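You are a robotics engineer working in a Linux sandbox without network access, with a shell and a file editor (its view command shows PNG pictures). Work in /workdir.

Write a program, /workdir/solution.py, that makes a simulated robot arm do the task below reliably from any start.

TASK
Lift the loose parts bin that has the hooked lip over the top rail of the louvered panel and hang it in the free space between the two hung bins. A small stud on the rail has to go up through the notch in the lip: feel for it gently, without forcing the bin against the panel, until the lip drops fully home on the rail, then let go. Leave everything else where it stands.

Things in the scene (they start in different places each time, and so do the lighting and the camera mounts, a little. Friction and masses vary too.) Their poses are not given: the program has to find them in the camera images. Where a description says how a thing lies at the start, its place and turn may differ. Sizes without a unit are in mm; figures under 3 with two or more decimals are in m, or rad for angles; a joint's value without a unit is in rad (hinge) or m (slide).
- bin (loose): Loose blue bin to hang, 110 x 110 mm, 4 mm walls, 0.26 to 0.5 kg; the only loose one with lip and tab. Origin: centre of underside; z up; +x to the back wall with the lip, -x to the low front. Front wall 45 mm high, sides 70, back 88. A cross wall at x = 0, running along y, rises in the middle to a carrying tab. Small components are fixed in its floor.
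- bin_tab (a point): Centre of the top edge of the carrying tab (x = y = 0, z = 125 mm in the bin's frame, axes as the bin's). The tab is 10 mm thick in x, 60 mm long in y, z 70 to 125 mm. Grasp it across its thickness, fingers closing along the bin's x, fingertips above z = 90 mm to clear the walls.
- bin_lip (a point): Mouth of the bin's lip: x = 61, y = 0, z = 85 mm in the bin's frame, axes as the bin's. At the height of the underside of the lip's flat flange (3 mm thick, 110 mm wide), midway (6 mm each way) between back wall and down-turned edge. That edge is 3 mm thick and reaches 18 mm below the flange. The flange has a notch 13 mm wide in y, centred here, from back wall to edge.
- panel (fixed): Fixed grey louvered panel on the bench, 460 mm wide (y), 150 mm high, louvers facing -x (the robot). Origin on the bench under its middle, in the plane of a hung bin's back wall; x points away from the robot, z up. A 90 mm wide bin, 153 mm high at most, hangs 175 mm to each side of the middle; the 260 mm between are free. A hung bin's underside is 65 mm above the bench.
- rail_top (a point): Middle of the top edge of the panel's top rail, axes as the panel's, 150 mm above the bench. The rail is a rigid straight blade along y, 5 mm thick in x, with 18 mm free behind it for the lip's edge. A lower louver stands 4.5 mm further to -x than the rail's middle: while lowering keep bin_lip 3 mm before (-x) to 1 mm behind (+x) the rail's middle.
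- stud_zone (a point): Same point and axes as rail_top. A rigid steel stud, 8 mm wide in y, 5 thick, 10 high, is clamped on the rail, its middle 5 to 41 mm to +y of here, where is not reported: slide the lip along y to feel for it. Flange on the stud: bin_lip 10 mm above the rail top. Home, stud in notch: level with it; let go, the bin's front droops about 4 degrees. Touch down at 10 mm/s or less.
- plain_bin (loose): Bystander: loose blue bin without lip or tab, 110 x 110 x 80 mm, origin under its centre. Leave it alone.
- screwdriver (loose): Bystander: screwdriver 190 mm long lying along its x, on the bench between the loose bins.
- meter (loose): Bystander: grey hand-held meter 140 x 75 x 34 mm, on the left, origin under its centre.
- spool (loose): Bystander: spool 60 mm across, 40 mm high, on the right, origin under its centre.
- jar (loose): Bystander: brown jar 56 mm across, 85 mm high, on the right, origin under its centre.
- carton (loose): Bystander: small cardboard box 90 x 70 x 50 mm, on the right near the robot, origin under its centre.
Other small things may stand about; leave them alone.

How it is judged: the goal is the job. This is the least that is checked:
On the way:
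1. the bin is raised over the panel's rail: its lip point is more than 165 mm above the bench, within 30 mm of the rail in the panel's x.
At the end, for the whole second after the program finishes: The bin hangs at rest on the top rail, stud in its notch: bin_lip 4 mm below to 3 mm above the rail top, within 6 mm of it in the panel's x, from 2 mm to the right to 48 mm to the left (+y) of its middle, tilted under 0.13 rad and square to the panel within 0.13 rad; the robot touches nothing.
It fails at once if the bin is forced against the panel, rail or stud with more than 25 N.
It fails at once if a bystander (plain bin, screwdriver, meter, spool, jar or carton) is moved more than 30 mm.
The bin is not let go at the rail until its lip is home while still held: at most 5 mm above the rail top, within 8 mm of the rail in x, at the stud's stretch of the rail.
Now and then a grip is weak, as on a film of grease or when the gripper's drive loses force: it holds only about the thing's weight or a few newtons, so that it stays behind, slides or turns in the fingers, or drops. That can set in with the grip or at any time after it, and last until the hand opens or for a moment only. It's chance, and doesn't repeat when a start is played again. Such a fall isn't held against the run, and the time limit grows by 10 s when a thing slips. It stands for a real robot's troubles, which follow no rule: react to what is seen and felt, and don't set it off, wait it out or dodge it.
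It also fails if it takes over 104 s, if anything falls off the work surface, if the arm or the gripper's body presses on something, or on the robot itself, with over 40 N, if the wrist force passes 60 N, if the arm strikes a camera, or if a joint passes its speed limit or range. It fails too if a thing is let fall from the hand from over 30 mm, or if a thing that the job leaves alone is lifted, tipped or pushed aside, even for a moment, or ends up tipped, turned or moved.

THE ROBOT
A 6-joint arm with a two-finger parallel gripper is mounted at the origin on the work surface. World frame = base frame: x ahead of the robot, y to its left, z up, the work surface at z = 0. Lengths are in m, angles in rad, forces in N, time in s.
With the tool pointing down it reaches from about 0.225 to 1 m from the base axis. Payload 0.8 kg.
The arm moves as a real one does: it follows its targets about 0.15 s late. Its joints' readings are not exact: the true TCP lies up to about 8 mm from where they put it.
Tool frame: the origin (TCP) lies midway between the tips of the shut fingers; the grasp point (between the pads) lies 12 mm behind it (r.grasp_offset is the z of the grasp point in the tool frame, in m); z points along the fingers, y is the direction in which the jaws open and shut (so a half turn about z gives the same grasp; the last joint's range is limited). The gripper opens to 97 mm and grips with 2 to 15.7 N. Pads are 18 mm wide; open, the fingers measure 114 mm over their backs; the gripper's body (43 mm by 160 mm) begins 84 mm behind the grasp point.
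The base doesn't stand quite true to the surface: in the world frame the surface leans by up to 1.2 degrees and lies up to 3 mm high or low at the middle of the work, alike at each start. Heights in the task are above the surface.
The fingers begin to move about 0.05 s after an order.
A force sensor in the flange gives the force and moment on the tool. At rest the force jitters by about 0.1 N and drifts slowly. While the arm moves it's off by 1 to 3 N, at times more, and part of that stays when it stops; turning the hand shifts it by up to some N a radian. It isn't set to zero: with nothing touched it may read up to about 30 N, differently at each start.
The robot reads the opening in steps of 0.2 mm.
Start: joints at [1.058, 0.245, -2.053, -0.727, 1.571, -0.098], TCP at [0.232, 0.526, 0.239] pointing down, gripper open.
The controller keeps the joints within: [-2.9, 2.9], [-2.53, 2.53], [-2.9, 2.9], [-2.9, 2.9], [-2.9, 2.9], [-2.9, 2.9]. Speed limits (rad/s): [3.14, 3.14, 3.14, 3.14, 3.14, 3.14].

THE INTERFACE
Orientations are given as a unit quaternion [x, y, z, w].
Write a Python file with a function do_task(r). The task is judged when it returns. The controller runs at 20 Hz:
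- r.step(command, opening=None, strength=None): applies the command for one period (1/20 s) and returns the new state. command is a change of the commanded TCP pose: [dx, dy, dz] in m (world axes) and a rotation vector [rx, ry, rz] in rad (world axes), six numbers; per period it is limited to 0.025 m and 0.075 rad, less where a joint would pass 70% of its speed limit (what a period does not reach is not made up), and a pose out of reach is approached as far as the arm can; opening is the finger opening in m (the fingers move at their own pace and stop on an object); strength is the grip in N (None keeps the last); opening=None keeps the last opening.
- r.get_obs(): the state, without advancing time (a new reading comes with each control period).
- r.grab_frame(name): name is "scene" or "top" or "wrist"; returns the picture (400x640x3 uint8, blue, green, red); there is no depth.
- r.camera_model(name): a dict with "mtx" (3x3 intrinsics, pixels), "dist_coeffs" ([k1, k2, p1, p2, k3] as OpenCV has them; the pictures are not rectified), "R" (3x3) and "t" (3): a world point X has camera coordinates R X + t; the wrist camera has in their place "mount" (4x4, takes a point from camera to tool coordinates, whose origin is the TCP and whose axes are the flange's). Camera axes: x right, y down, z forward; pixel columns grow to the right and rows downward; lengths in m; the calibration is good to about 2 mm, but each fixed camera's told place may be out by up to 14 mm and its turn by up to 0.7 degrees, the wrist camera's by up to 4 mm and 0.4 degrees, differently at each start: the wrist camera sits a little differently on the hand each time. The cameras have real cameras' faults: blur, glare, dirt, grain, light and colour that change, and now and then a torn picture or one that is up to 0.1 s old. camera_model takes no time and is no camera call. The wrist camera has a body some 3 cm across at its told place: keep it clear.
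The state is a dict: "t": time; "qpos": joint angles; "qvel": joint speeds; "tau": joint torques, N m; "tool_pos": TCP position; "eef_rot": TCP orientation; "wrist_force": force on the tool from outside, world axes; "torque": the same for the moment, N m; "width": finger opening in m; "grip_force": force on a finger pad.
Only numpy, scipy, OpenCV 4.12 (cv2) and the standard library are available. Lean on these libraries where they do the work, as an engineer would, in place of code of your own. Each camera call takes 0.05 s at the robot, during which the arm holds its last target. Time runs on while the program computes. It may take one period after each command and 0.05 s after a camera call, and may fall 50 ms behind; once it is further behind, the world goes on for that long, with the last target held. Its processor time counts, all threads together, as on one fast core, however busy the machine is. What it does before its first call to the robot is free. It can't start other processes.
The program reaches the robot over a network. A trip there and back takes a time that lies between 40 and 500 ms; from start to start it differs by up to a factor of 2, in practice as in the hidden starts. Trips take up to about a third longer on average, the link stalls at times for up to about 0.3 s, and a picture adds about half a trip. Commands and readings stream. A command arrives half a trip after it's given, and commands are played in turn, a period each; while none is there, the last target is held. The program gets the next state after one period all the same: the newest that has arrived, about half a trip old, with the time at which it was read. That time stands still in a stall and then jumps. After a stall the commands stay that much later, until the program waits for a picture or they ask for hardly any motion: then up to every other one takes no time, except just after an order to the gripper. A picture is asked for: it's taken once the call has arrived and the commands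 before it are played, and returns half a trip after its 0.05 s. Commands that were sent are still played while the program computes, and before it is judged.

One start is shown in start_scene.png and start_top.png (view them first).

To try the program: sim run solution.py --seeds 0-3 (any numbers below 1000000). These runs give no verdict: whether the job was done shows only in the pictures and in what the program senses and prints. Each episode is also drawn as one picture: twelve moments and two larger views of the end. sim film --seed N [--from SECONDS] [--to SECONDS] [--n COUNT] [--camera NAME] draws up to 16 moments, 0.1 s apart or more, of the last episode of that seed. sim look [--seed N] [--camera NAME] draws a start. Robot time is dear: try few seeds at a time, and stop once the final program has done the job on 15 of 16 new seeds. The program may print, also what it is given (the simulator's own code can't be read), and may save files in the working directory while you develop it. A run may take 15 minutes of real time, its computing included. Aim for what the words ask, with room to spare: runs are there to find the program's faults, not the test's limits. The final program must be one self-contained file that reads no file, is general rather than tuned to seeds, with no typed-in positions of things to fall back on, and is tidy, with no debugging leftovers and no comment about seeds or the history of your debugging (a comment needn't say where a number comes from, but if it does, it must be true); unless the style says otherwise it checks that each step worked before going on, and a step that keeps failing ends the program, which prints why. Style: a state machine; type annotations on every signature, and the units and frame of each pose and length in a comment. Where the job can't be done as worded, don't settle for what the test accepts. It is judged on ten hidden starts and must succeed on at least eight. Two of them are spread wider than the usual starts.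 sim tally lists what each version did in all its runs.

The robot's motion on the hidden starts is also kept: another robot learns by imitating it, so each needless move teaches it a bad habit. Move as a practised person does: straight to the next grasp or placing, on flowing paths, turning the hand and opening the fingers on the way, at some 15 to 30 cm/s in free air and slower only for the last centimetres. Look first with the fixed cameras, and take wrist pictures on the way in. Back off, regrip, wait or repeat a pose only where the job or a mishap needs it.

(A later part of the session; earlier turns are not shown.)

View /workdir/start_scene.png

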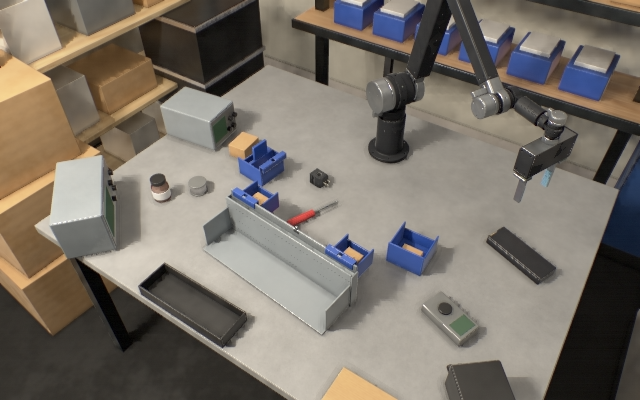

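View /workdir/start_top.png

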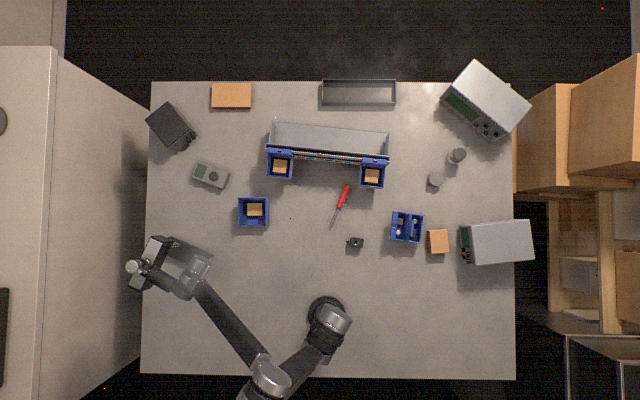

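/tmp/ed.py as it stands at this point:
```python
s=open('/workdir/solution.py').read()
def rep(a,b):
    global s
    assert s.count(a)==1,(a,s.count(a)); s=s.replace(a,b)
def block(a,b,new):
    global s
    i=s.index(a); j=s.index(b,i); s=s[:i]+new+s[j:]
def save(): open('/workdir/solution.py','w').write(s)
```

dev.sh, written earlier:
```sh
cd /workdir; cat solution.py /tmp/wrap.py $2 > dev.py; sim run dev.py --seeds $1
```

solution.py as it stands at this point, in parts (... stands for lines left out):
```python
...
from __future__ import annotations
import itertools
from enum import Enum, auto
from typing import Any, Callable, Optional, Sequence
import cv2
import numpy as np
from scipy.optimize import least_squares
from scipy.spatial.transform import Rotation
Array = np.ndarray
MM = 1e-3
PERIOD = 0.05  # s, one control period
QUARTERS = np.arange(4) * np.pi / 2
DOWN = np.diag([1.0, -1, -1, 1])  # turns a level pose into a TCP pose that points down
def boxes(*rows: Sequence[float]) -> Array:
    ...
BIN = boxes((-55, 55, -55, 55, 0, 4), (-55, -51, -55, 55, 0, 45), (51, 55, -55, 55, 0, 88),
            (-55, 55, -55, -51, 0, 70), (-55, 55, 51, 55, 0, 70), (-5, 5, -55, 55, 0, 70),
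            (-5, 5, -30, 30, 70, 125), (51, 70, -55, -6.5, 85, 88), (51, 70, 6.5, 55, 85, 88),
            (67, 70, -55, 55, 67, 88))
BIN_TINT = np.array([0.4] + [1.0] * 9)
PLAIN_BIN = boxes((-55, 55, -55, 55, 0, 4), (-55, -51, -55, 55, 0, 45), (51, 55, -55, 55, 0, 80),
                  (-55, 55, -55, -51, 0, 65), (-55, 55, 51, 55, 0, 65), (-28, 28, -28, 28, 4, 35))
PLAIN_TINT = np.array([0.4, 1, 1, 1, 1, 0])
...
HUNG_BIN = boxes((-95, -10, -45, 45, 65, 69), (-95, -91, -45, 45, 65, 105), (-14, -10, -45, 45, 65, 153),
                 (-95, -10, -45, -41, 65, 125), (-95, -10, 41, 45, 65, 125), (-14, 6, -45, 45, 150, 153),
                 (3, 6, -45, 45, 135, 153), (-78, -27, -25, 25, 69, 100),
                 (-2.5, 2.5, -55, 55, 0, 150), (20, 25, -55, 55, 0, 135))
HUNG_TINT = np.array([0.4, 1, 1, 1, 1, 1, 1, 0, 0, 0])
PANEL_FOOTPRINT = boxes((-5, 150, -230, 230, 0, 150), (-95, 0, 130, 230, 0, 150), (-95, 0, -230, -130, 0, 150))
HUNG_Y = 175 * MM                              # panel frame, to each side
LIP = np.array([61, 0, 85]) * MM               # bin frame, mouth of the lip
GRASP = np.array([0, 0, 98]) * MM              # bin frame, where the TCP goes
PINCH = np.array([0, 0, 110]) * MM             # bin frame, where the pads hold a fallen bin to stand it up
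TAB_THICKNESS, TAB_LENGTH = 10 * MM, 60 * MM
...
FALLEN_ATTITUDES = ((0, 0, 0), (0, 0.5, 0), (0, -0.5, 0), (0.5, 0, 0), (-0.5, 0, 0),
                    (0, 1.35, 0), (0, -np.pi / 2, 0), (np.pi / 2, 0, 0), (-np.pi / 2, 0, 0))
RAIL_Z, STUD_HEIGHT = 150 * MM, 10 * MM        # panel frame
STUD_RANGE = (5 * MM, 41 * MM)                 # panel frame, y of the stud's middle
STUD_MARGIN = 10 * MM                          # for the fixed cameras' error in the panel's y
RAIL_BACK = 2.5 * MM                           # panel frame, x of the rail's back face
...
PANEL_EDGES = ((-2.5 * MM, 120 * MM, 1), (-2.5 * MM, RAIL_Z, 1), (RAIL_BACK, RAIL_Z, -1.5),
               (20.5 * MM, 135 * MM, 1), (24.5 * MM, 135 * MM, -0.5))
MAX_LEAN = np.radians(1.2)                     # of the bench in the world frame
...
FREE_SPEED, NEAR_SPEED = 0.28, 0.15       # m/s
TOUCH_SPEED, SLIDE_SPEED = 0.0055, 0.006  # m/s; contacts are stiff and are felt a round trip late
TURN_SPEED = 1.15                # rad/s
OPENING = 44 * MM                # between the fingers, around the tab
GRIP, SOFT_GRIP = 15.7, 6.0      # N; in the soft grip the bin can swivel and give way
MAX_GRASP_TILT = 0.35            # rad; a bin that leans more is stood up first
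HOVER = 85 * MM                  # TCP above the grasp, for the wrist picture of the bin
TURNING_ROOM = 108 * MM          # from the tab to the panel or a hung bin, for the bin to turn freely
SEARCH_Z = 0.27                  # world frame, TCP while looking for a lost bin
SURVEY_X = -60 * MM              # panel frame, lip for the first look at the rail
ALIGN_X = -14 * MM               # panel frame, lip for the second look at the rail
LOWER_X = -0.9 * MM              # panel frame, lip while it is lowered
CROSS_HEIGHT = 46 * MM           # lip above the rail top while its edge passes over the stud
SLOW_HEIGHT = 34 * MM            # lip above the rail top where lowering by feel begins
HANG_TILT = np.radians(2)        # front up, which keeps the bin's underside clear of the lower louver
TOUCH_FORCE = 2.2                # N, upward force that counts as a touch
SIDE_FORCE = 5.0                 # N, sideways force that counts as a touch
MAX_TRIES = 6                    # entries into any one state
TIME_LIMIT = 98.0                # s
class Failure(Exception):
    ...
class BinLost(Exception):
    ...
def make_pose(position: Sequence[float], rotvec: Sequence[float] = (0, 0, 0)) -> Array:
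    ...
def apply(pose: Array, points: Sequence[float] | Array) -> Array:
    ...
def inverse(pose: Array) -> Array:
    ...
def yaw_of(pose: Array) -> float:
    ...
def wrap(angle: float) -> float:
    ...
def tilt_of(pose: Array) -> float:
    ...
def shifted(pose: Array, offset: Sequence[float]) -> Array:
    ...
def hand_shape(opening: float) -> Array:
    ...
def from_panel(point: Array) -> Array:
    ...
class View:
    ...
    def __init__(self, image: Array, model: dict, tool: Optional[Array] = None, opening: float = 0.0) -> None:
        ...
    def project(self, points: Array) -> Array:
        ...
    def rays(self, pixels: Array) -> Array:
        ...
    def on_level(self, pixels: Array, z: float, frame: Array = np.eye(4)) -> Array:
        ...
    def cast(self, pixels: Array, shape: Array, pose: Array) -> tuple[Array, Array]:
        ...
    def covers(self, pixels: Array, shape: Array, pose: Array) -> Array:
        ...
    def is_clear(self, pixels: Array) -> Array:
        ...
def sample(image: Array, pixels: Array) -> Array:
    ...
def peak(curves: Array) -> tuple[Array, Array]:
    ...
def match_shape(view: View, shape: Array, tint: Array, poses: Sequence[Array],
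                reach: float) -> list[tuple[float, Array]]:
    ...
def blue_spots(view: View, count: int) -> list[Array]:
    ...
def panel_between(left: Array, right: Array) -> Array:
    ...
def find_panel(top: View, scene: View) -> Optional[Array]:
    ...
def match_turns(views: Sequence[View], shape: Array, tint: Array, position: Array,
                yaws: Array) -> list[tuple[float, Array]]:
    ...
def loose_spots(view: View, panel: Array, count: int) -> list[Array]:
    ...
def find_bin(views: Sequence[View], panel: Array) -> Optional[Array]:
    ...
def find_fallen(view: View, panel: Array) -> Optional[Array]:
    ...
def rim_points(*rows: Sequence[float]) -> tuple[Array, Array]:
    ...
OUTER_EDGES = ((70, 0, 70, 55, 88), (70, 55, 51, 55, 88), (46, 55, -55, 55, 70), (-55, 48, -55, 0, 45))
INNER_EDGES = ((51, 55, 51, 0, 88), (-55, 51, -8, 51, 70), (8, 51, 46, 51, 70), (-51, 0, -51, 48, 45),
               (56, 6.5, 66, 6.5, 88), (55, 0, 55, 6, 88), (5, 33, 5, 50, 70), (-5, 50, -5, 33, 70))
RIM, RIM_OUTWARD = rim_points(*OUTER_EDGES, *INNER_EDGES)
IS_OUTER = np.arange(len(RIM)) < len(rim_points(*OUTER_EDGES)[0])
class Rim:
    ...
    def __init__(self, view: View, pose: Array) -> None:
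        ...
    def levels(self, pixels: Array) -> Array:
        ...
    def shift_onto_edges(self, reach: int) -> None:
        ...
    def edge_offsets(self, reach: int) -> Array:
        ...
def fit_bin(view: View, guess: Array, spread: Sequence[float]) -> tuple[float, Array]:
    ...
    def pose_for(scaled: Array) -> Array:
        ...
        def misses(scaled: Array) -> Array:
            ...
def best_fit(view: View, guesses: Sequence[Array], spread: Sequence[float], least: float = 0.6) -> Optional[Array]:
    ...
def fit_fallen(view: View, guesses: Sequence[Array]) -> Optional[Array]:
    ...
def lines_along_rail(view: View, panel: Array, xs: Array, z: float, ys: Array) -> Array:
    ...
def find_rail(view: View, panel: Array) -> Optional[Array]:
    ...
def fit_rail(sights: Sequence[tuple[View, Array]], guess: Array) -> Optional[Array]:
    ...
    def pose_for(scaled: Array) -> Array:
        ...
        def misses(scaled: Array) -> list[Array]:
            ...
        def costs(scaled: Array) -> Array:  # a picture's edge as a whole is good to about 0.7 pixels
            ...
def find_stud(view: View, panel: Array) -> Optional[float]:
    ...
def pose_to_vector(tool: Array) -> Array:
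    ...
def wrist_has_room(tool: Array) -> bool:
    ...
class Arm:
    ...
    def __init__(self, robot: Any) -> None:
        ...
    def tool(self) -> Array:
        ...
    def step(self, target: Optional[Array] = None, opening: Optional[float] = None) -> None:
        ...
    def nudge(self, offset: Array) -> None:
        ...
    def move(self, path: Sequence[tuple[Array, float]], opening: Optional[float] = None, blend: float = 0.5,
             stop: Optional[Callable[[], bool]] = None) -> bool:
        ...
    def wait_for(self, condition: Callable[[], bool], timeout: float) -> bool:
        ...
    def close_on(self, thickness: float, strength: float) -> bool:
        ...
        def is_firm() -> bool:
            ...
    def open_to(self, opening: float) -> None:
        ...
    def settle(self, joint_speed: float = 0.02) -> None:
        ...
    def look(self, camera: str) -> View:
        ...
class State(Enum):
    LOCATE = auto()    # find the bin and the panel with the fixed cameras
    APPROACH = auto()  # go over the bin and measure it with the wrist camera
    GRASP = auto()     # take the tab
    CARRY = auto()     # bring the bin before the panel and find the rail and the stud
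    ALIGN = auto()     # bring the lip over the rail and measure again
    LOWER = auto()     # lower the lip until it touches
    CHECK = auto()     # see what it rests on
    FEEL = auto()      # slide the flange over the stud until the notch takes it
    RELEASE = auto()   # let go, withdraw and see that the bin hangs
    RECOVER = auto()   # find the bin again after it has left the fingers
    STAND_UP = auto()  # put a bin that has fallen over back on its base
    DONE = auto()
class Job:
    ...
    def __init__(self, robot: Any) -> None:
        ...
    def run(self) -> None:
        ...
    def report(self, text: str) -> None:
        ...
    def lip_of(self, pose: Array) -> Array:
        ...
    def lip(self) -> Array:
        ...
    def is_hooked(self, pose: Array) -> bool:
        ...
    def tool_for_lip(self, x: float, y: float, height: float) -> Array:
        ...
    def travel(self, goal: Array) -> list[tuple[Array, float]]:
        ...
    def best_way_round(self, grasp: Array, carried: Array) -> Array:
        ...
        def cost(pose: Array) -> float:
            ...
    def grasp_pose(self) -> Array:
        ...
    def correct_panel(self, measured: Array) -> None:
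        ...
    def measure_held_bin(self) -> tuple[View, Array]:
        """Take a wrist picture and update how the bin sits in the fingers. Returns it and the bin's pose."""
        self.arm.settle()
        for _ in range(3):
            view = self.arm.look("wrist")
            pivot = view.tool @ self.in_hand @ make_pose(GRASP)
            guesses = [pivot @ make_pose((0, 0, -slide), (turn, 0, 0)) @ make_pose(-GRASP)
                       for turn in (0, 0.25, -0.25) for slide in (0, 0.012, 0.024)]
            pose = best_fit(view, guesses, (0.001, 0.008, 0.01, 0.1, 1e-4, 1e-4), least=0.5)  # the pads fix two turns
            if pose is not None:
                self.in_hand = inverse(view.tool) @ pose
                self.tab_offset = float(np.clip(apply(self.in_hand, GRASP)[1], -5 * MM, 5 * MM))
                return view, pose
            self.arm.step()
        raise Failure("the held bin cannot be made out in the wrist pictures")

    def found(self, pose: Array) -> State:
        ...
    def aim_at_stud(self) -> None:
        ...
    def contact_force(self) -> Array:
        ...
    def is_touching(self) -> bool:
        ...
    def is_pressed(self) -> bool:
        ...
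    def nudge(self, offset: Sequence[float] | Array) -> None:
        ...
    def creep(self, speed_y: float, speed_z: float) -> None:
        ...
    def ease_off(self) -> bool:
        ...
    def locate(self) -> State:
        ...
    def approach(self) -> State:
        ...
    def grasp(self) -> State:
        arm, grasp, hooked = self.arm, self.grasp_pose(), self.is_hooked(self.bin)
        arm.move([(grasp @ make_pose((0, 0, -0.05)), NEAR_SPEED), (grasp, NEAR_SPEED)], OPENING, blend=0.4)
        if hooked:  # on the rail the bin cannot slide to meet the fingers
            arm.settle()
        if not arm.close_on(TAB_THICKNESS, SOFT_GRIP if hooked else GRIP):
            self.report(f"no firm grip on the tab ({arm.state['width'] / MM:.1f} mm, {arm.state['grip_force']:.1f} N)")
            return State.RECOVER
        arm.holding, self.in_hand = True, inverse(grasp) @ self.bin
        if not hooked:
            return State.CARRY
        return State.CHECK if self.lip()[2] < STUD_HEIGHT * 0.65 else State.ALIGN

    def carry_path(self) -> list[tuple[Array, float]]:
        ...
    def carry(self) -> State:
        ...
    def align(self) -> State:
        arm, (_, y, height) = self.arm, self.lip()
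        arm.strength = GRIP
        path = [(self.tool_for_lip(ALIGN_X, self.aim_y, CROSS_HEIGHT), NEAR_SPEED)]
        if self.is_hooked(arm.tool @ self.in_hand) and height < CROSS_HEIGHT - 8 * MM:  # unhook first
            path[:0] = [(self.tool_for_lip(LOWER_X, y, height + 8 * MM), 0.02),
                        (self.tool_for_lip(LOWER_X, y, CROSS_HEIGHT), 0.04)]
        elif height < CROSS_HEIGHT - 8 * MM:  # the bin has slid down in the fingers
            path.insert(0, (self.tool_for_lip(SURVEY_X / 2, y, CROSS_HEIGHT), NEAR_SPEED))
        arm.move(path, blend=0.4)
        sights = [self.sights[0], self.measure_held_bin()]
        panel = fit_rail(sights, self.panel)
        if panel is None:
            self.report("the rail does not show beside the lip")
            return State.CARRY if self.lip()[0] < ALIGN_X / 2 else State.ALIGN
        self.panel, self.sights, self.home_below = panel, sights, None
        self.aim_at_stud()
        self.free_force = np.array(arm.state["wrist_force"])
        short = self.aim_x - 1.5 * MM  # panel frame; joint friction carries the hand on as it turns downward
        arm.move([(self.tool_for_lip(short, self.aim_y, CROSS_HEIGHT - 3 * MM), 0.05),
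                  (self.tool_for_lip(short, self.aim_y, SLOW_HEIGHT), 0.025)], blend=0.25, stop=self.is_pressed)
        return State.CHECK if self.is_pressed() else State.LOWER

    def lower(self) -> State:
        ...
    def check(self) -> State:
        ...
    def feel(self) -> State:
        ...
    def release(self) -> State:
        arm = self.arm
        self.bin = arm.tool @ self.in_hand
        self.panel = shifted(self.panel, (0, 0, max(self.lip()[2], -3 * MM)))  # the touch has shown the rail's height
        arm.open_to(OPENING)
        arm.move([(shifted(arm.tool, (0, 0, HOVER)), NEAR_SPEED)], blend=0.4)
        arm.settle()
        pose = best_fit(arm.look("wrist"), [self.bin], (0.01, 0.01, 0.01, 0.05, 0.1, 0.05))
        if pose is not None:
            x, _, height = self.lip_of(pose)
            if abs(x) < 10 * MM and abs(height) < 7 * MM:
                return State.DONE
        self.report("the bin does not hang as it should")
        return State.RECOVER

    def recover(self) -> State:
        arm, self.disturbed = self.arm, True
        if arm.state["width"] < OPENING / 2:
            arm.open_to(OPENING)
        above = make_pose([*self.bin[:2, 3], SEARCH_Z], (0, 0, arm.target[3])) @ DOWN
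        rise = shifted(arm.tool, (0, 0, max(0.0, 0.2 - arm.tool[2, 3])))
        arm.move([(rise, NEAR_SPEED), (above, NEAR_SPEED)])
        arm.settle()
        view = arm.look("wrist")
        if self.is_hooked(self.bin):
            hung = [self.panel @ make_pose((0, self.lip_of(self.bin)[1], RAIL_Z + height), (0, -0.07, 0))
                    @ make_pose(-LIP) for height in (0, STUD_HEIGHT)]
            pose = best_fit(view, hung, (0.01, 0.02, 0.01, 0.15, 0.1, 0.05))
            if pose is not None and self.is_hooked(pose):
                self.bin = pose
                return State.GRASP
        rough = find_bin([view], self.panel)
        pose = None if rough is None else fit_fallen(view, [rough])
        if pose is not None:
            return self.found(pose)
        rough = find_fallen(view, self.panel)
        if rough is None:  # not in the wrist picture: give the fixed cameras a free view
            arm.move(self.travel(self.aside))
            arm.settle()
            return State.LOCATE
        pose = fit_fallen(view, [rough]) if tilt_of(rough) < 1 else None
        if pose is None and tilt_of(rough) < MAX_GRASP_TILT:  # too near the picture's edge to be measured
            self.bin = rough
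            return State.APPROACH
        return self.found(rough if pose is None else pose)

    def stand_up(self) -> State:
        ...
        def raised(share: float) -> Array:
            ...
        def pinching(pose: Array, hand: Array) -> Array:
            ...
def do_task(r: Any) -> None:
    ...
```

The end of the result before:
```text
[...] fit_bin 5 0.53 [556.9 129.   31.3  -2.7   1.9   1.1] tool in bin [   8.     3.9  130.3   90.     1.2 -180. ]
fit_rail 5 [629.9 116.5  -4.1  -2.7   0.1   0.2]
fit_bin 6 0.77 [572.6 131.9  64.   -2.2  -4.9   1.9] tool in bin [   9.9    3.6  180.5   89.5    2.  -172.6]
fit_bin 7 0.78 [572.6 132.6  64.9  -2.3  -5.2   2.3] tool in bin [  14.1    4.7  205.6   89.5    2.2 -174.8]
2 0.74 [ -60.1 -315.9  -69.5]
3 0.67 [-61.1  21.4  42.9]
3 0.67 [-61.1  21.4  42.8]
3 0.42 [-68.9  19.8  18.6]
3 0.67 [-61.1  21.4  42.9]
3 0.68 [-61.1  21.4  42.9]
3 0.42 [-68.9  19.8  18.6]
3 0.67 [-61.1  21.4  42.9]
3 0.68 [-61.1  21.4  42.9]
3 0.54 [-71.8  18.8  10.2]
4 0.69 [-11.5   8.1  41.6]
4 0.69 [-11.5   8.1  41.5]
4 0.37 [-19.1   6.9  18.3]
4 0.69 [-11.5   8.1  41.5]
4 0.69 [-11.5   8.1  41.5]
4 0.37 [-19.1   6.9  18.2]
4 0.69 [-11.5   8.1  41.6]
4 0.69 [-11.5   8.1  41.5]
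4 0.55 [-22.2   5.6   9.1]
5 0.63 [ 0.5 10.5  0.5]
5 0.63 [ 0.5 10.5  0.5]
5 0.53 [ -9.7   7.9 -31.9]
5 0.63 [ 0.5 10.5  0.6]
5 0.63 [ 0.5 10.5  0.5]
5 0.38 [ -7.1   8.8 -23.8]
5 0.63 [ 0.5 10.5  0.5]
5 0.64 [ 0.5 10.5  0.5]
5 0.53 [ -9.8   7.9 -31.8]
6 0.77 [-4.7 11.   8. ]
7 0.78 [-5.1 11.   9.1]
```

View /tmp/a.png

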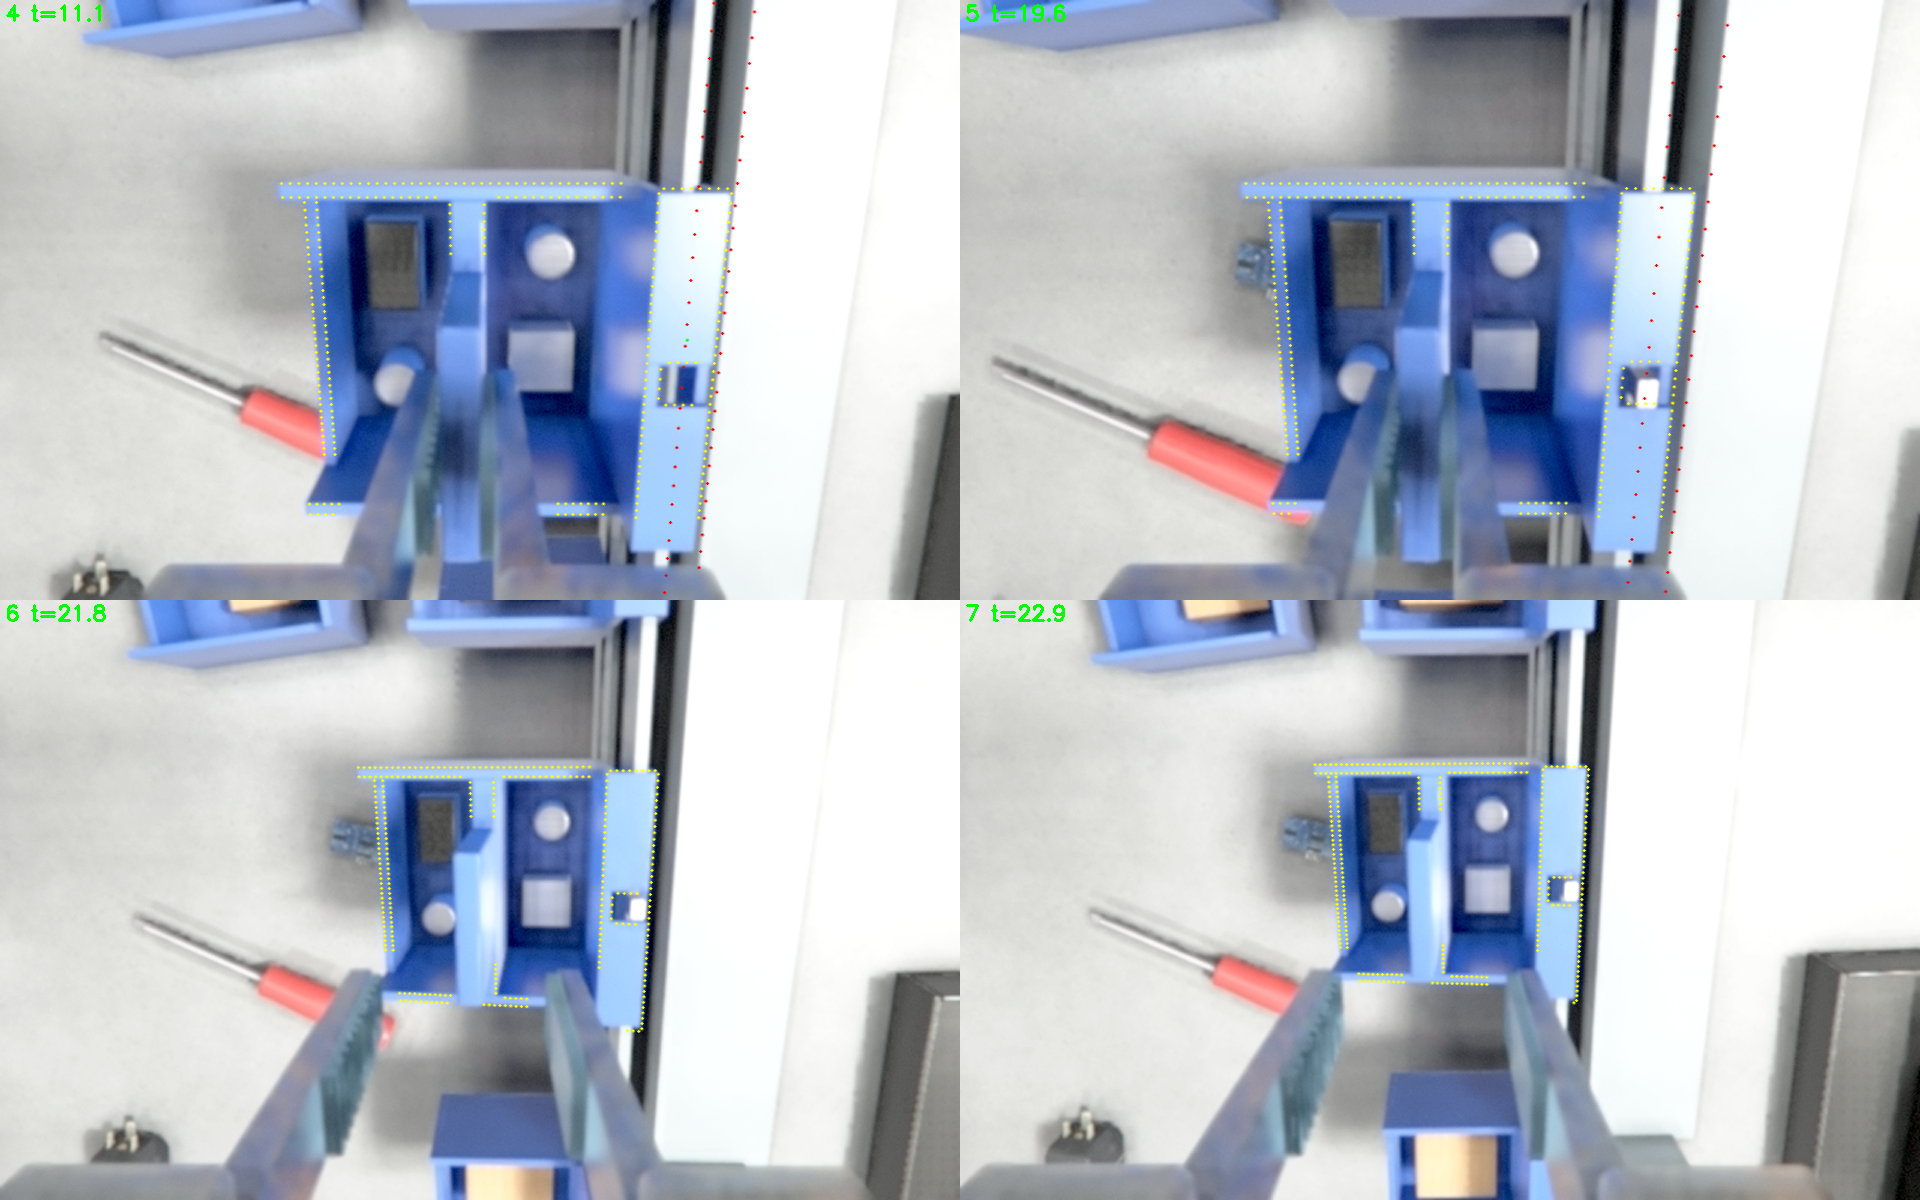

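```bash
cd /workdir && cat > /tmp/e6.py <<'EOF'
import sys;sys.path.insert(0,'/tmp')
from ed import *
rep('''        if pose is not None:
            x, _, height = self.lip_of(pose)
            if abs(x) < 10 * MM and abs(height) < 7 * MM:
                return State.DONE
''','''        if pose is not None and self.is_hooked(pose):
            return State.DONE
''')
rep('''            return State.CARRY
        return State.CHECK if self.lip()[2]''','''            return State.CARRY
        self.measure_held_bin()  # only a close picture tells the rail's top from the stud's
        return State.CHECK if self.lip()[2]''')
save()
EOF
python3 /tmp/e6.py
cat > /tmp/h5.py <<'EOF'
# let go once during LOWER, offset along the rail, so that the bin hangs on the stud and has to be retaken
def _l(self,_o=Job.lower):
    if not self.disturbed and _L['key']==188665: self.aim_y+=.012
    n=_o(self)
    if not self.disturbed:
        self.arm.open_to(OPENING); raise BinLost
    return n
Job.lower=_l
EOF
bash /tmp/dev.sh 213,211 /tmp/h5.py
```

```text
seed 213: ran (37.92 s, 1.97 s of it while the program computed)
  peaks (forces smoothed over 0.04 s; joint_speed as a share of its limit): {'wrist_N': 9.73, 'joint_speed': 0.34}
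  printed:
    key 188665
      0.0 s  LOCATE
      0.6 s  APPROACH
      4.7 s  GRASP
      6.2 s  CARRY
      9.6 s  ALIGN
     12.0 s  LOWER
     19.4 s  the bin has slipped out of the fingers
     19.4 s  RECOVER
     21.1 s  GRASP
     23.3 s  ALIGN
     27.3 s  LOWER
     34.1 s  CHECK
     34.4 s  lip at x -0.2, y 11.3, 0.5 mm above the rail
     34.4 s  RELEASE
     36.5 s  the bin hangs on the rail
    shares [0.74, 0.65, 0.66, 0.37, 0.65, 0.65, 0.34, 0.65, 0.65, 0.56, 0.74, 0.78, 0.65, 0.65, 0.65, 0.65, 0.65, 0.26, 0.65, 0.65, 0.34, 0.7, 0.69, 0.41, 0.7, 0.71, 0.67, 0.67, 0.39, 0.67, 0.67, 0.36, 0.67, 0.67, 0.45, 0.78] stud [7.6, 9.6, 10.3]
    railz [-9.0, -3.8, -2.1, -3.0]
seed 211: ran (25.16 s, 0.74 s of it while the program computed)
  peaks (forces smoothed over 0.04 s; joint_speed as a share of its limit): {'wrist_N': 5.85, 'joint_speed': 0.24}
  printed:
    key 77434
      0.0 s  LOCATE
      0.3 s  APPROACH
      3.1 s  GRASP
      4.6 s  CARRY
      8.0 s  ALIGN
     10.2 s  LOWER
     17.6 s  the bin has slipped out of the fingers
     17.6 s  RECOVER
     19.4 s  GRASP
     21.6 s  CHECK
     21.9 s  lip at x -3.1, y 19.1, 0.0 mm above the rail
     21.9 s  RELEASE
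     23.8 s  the bin hangs on the rail
    shares [0.98, 0.86, 0.88, 0.93, 0.94, 0.94, 0.9] stud [20.0, 18.7]
    railz [-1.4, -5.2, -5.3]
seed 211 drawn, picture: /workdir/pics/film_101_211.png
seed 213 drawn, picture: /workdir/pics/film_101_213.png
2 run
```

```bash
cd /workdir && awk 'length>120{print "long",NR}' solution.py; python3 - <<'EOF'
import ast,re
s=open('solution.py').read();t=ast.parse(s)
for n in ast.walk(t):
    if isinstance(n,ast.FunctionDef):
        if n.returns is None or any(a.annotation is None and a.arg!='self' for a in n.args.args): print('unannotated',n.name)
    if isinstance(n,(ast.FunctionDef,ast.ClassDef)) and len(re.findall(r'\b'+n.name+r'\b',s,re.I))<2: print('unused',n.name)
for c in set(re.findall(r'\b[A-Z][A-Z_]{2,}\b',s)):
    if len(re.findall(r'\b'+c+r'\b',s))<2: print('once',c)
print(re.findall(r'seed|environ|eval\(|open\(|pickle',s))
EOF
sed -n '/^OUTER_EDGES/,/^def lines_along/p' solution.py
sim run solution.py --seeds 300-307 > /tmp/r300.txt 2>&1; grep -v -E "printed|LOCATE$|APPROACH$|GRASP$|CARRY$|ALIGN$|LOWER$|CHECK$|RELEASE$|drawn" /tmp/r300.txt | cut -c1-170; sim tally | tail -1
```

```text
unused do_task
once BORDER_REPLICATE
once INTER_LINEAR
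once TM_CCOEFF_NORMED
[]
OUTER_EDGES = ((70, 0, 70, 55, 88), (70, 55, 51, 55, 88), (46, 55, -55, 55, 70), (-55, 48, -55, 0, 45))
INNER_EDGES = ((51, 55, 51, 0, 88), (-55, 51, -8, 51, 70), (8, 51, 46, 51, 70), (-51, 0, -51, 48, 45),
               (56, 6.5, 66, 6.5, 88), (55, 0, 55, 6, 88), (5, 33, 5, 50, 70), (-5, 50, -5, 33, 70))
RIM, RIM_OUTWARD = rim_points(*OUTER_EDGES, *INNER_EDGES)
IS_OUTER = np.arange(len(RIM)) < len(rim_points(*OUTER_EDGES)[0])


class Rim:
    """The points of the bin's rim that show in a wrist picture, if the bin has a given pose."""

    def __init__(self, view: View, pose: Array) -> None:
        pixels = view.project(apply(pose, RIM))
        along = view.project(apply(pose, RIM + MM * np.cross(RIM_OUTWARD, (0, 0, 1)))) - pixels
        normals = along[:, ::-1] * (1, -1) / np.linalg.norm(along, axis=1, keepdims=True)
        box, top = view.cast(view.project(apply(pose, RIM - 0.5 * MM * RIM_OUTWARD)), BIN, pose)
        keep = top & (box >= 0) & (np.abs(BIN[box, 2, 1] - RIM[:, 2]) < MM) & view.is_clear(pixels)
        self.view, self.points = view, RIM[keep]                 # points: bin frame
        self.pixels, self.normals = pixels[keep], normals[keep]  # normals: outward, in the picture
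        against_bin = view.covers(self.pixels + self.normals, BIN, pose)
        self.inside = against_bin & ~IS_OUTER[keep]   # against the bin's darker inside
        self.doubtful = against_bin & IS_OUTER[keep]  # against an outer wall, which may look just like the rim

    def levels(self, pixels: Array) -> Array:
        """Values at pixels [point, n] that fall across the rim: brightness towards the inside, else colour."""
        return np.where(self.inside[:, None], sample(self.view.light, pixels), sample(self.view.blue, pixels))

    def shift_onto_edges(self, reach: int) -> None:
        """Shift the pixels as one, by up to `reach` each way, to where most of them lie on an edge."""
        steps = np.arange(-reach, reach + 1, 2.0)
        shifts = np.stack(np.meshgrid(steps, steps), axis=-1).reshape(-1, 2)
        inside, outside = (self.levels((self.pixels + side * self.normals)[:, None] + shifts) for side in (-1.5, 1.5))
        falls = inside - outside
        self.pixels = self.pixels + shifts[np.tanh(falls / (np.percentile(falls, 97) / 2 + 0.5)).sum(axis=0).argmax()]

    def edge_offsets(self, reach: int) -> Array:
        """For each point, how many pixels further out the picture has its edge; inf if not within reach."""
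        offsets = np.arange(-reach - 1, reach + 2)
        profiles = self.levels(self.pixels[:, None] + offsets[:, None] * self.normals[:, None])
        index, fall = peak(profiles[:, :-2] - profiles[:, 2:])
        return np.where(fall > max(0.2 * np.percentile(fall, 75), 0.5), index - reach, np.inf)


def fit_bin(view: View, guess: Array, spread: Sequence[float]) -> tuple[float, Array]:
    """Fit the bin's rim to a wrist picture. Returns the share of the rim that fits, and the pose.

    `spread` is how far off the guess may be, in the bin's axes: x, y, z (m) and three turns (rad).
    """
    pivot = guess @ make_pose(GRASP)
    change = np.zeros(6)

    def pose_for(scaled: Array) -> Array:
        return pivot @ make_pose(*np.split(scaled * spread, 2)) @ make_pose(-GRASP)

    for shift, reach, loss in ((24, 12, "soft_l1"), (12, 7, "soft_l1"), (0, 5, "soft_l1"), (0, 3, "cauchy")):  # pixels
        rim = Rim(view, pose_for(change))
        if len(rim.points) < 60:
            return 0.0, guess
        rim.shift_onto_edges(shift)
        offsets = rim.edge_offsets(reach)
        found = np.isfinite(offsets)

        def misses(scaled: Array) -> Array:
            moved = np.sum((view.project(apply(pose_for(scaled), rim.points)) - rim.pixels) * rim.normals, axis=1)
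            return np.r_[(moved - offsets)[found], 2.5 * scaled]

        change = least_squares(misses, change, loss=loss, f_scale=0.7, max_nfev=10).x
    rim = Rim(view, pose_for(change))
    return float(np.mean(np.abs(rim.edge_offsets(4)[~rim.doubtful]) < 1.5)), pose_for(change)


def best_fit(view: View, guesses: Sequence[Array], spread: Sequence[float], least: float = 0.6) -> Optional[Array]:
    """The bin's pose from the first guess that fits well, else from the best with a share above `least`."""
    best_share, best = least, None
    for guess in guesses:
        share, pose = fit_bin(view, guess, spread)
        if share > best_share:
            best_share, best = share, pose
        if share > 0.7:
            break
    return best


def fit_fallen(view: View, guesses: Sequence[Array]) -> Optional[Array]:
    """The pose of a bin that may lean on something; the fit is strict, as it might also lie over."""
    return best_fit(view, guesses, (0.02, 0.02, 0.01, 0.2, 0.2, 0.2), least=0.65)


def lines_along_rail(view: View, panel: Array, xs: Array, z: float, ys: Array) -> Array:
seed 300: ran (21.99 s, 0.61 s of it while the program computed)
  peaks (forces smoothed over 0.04 s; joint_speed as a share of its limit): {'wrist_N': 4.29, 'joint_speed': 0.58}
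     18.6 s  lip at x 0.2, y 34.2, -0.8 mm above the rail
     20.6 s  the bin hangs on the rail
seed 301: ran (20.92 s, 0.37 s of it while the program computed)
  peaks (forces smoothed over 0.04 s; joint_speed as a share of its limit): {'wrist_N': 4.22, 'joint_speed': 0.32}
     17.6 s  lip at x 0.7, y 37.4, 0.6 mm above the rail
     19.5 s  the bin hangs on the rail
seed 302: ran (24.58 s, 0.63 s of it while the program computed)
  peaks (forces smoothed over 0.04 s; joint_speed as a share of its limit): {'wrist_N': 5.0, 'joint_speed': 0.54}
     20.9 s  lip at x -0.1, y 21.0, 3.7 mm above the rail
     23.2 s  the bin hangs on the rail
seed 303: ran (20.58 s, 0.35 s of it while the program computed)
  peaks (forces smoothed over 0.04 s; joint_speed as a share of its limit): {'wrist_N': 4.54, 'joint_speed': 0.47}
     17.2 s  lip at x 0.7, y 41.7, -0.3 mm above the rail
     19.2 s  the bin hangs on the rail
seed 304: ran (21.28 s, 1.11 s of it while the program computed)
  peaks (forces smoothed over 0.04 s; joint_speed as a share of its limit): {'wrist_N': 6.16, 'joint_speed': 0.29}
     17.8 s  lip at x -0.0, y 10.2, 3.2 mm above the rail
     19.9 s  the bin hangs on the rail
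seed 305: ran (21.66 s, 0.39 s of it while the program computed)
  peaks (forces smoothed over 0.04 s; joint_speed as a share of its limit): {'wrist_N': 5.32, 'joint_speed': 0.44}
     18.2 s  lip at x -0.4, y 16.4, 1.2 mm above the rail
     20.3 s  the bin hangs on the rail
seed 306: ran (21.76 s, 0.42 s of it while the program computed)
  peaks (forces smoothed over 0.04 s; joint_speed as a share of its limit): {'wrist_N': 3.65, 'joint_speed': 0.6}
     18.6 s  lip at x 0.7, y 40.1, -3.5 mm above the rail
     20.4 s  the bin hangs on the rail
seed 307: ran (22.95 s, 0.48 s of it while the program computed)
  peaks (forces smoothed over 0.04 s; joint_speed as a share of its limit): {'wrist_N': 5.16, 'joint_speed': 0.52}
     19.7 s  lip at x -0.3, y 24.2, 0.7 mm above the rail
     21.5 s  the bin hangs on the rail
8 run
version 21, solution.py as it stands: 8 runs, on seeds 300-307; peak wrist force 6 N, highest fall 0 mm, largest shift of a thing to be left alone 0 mm
```

```bash
cd /workdir && sim run solution.py --seeds 308-315 > /tmp/r308.txt 2>&1; grep -v -E "printed|LOCATE$|APPROACH$|GRASP$|CARRY$|ALIGN$|LOWER$|CHECK$|RELEASE$|drawn" /tmp/r308.txt | cut -c1-170; sim tally | tail -8
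python3 -c "
import cv2,numpy as np,glob
b=[]
for s in range(300,316):
    w=cv2.imread(glob.glob(f'pics/film_*_{s}.png')[0])[-375:,130:480].copy();cv2.putText(w,str(s),(5,25),0,.8,(0,0,255),2);b.append(w)
cv2.imwrite('/tmp/m1.png',np.vstack([np.hstack(b[k:k+4]) for k in range(0,16,4)]))
"
```

View /tmp/m1.png

```text
seed 308: ran (24.76 s, 0.42 s of it while the program computed)
  peaks (forces smoothed over 0.04 s; joint_speed as a share of its limit): {'wrist_N': 4.49, 'joint_speed': 0.43}
     21.3 s  lip at x 0.5, y 10.8, 2.0 mm above the rail
     23.4 s  the bin hangs on the rail
seed 309: ran (28.79 s, 0.68 s of it while the program computed)
  peaks (forces smoothed over 0.04 s; joint_speed as a share of its limit): {'wrist_N': 7.12, 'joint_speed': 0.26}
      7.4 s  the bin has slipped out of the fingers
      7.4 s  RECOVER
     25.5 s  lip at x 0.3, y 12.0, 3.3 mm above the rail
     27.4 s  the bin hangs on the rail
seed 310: ran (20.26 s, 0.4 s of it while the program computed)
  peaks (forces smoothed over 0.04 s; joint_speed as a share of its limit): {'wrist_N': 6.87, 'joint_speed': 0.45}
     17.1 s  lip at x 0.4, y 22.4, 1.3 mm above the rail
     18.9 s  the bin hangs on the rail
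seed 311: ran (23.91 s, 0.38 s of it while the program computed)
  peaks (forces smoothed over 0.04 s; joint_speed as a share of its limit): {'wrist_N': 8.53, 'joint_speed': 0.22}
     20.6 s  lip at x 1.8, y 11.6, 1.9 mm above the rail
     22.5 s  the bin hangs on the rail
seed 312: ran (23.68 s, 0.44 s of it while the program computed)
  peaks (forces smoothed over 0.04 s; joint_speed as a share of its limit): {'wrist_N': 4.91, 'joint_speed': 0.26}
     20.3 s  lip at x 1.1, y 25.9, -0.1 mm above the rail
     22.3 s  the bin hangs on the rail
seed 313: ran (20.31 s, 0.33 s of it while the program computed)
  peaks (forces smoothed over 0.04 s; joint_speed as a share of its limit): {'wrist_N': 5.43, 'joint_speed': 0.28}
     17.1 s  lip at x 0.4, y 31.5, 1.3 mm above the rail
     18.9 s  the bin hangs on the rail
seed 314: ran (25.45 s, 0.8 s of it while the program computed)
  peaks (forces smoothed over 0.04 s; joint_speed as a share of its limit): {'wrist_N': 7.38, 'joint_speed': 0.48}
      5.3 s  the bin has slipped out of the fingers
      5.3 s  RECOVER
     22.3 s  lip at x -0.2, y 11.3, 1.2 mm above the rail
     24.1 s  the bin hangs on the rail
seed 315: ran (21.54 s, 0.49 s of it while the program computed)
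  peaks (forces smoothed over 0.04 s; joint_speed as a share of its limit): {'wrist_N': 4.84, 'joint_speed': 0.31}
     18.3 s  lip at x -0.1, y 37.1, 2.0 mm above the rail
     20.2 s  the bin hangs on the rail
8 run
version 14, dev.py: 4 runs, on seeds 2,4-5,8; peak wrist force 14 N, highest fall 57 mm, largest shift of a thing to be left alone 62 mm
version 15, solution.py: 16 runs, on seeds 100-115; peak wrist force 8 N, highest fall 49 mm, largest shift of a thing to be left alone 13 mm
version 16, dev.py: 4 runs, on seeds 105,112,114-115; peak wrist force 6 N, highest fall 33 mm, largest shift of a thing to be left alone 37 mm
version 17, dev.py: 2 runs, on seeds 105,112; peak wrist force 4 N, highest fall 0 mm, largest shift of a thing to be left alone 0 mm
version 18, solution.py: 16 runs, on seeds 200-215; peak wrist force 21 N, highest fall 0 mm, largest shift of a thing to be left alone 0 mm
version 19, dev.py: 1 runs, on seeds 213; peak wrist force 4 N, highest fall 0 mm, largest shift of a thing to be left alone 0 mm
version 20, dev.py: 2 runs, on seeds 211,213; peak wrist force 10 N, highest fall 0 mm, largest shift of a thing to be left alone 0 mm
version 21, solution.py as it stands: 16 runs, on seeds 300-315; peak wrist force 8 N, highest fall 0 mm, largest shift of a thing to be left alone 0 mm
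```

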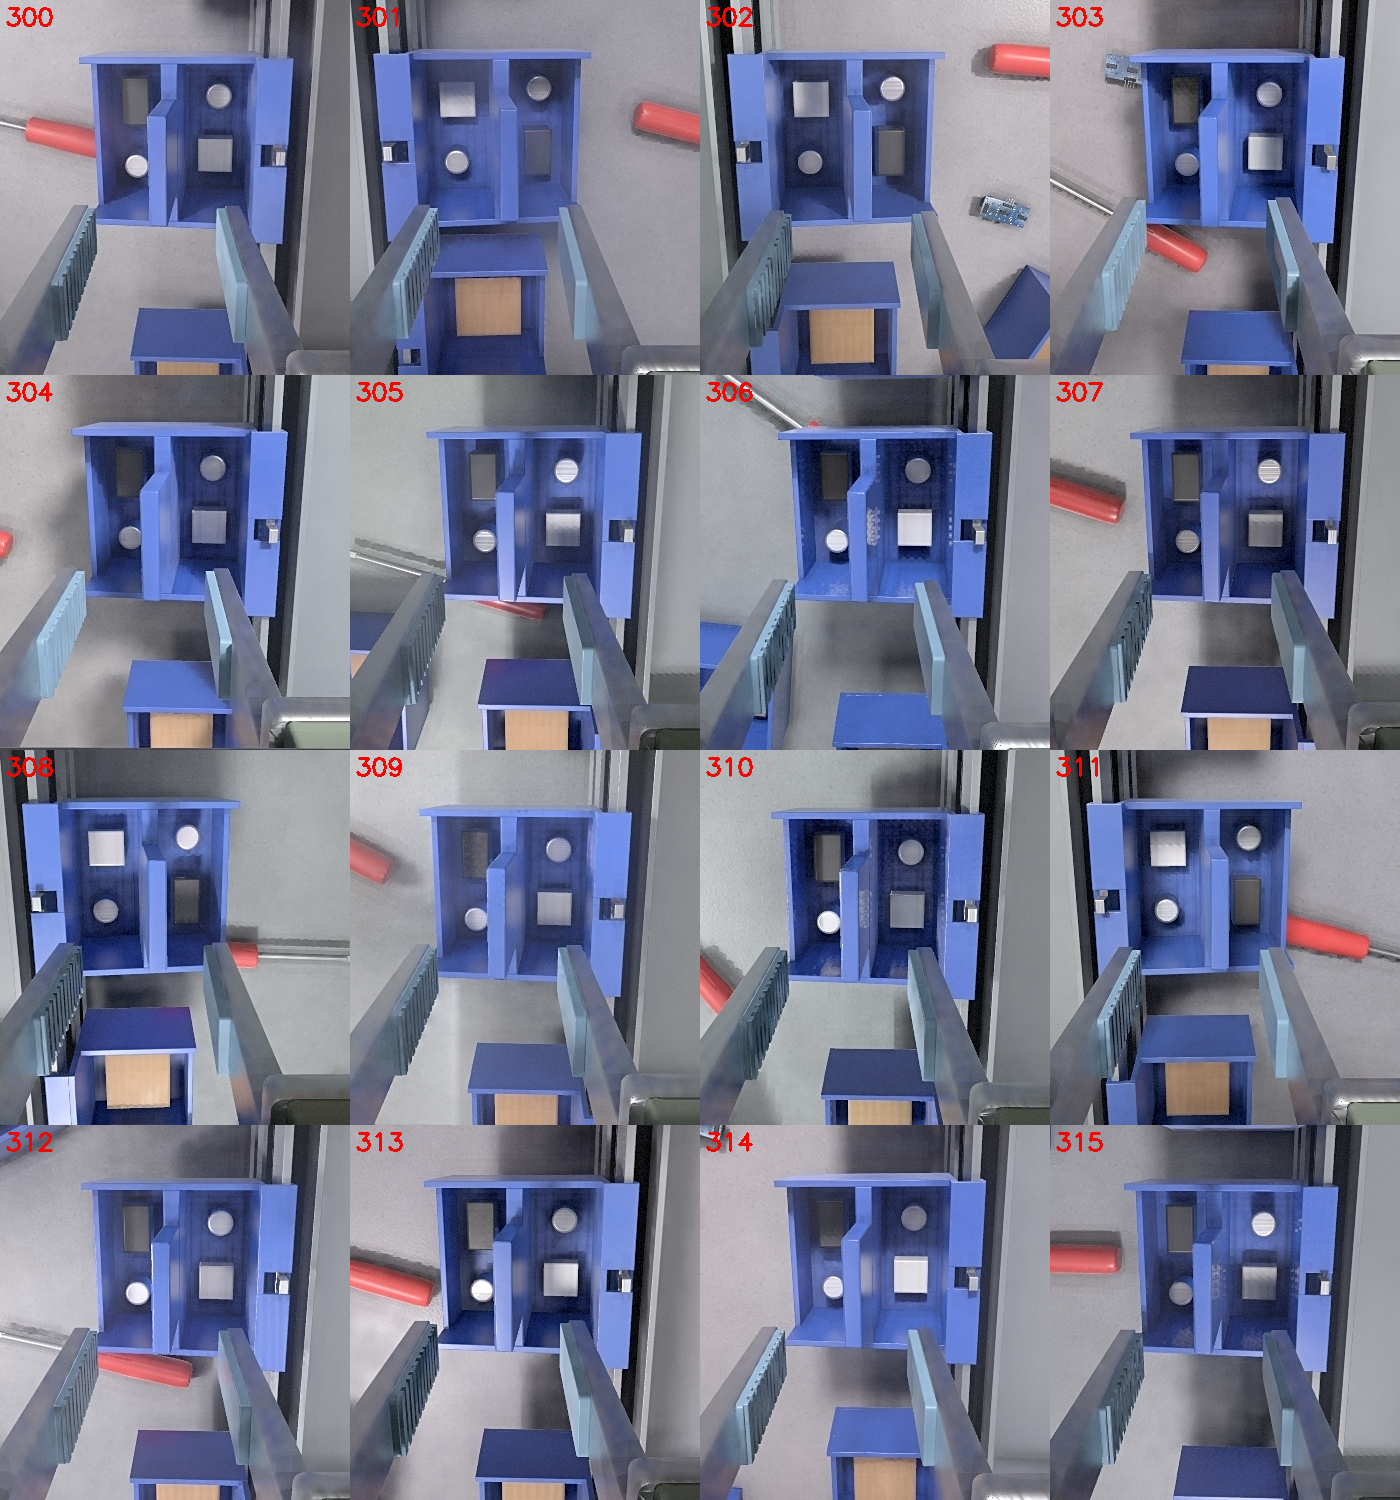

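```bash
cd /workdir && rm -rf dev.py probe.py survey.py data __pycache__ && ls && sim tally | tail -1
```

```text
pics
solution.py
start_scene.png
start_top.png
version 21, solution.py as it stands: 16 runs, on seeds 300-315; peak wrist force 8 N, highest fall 0 mm, largest shift of a thing to be left alone 0 mm
```

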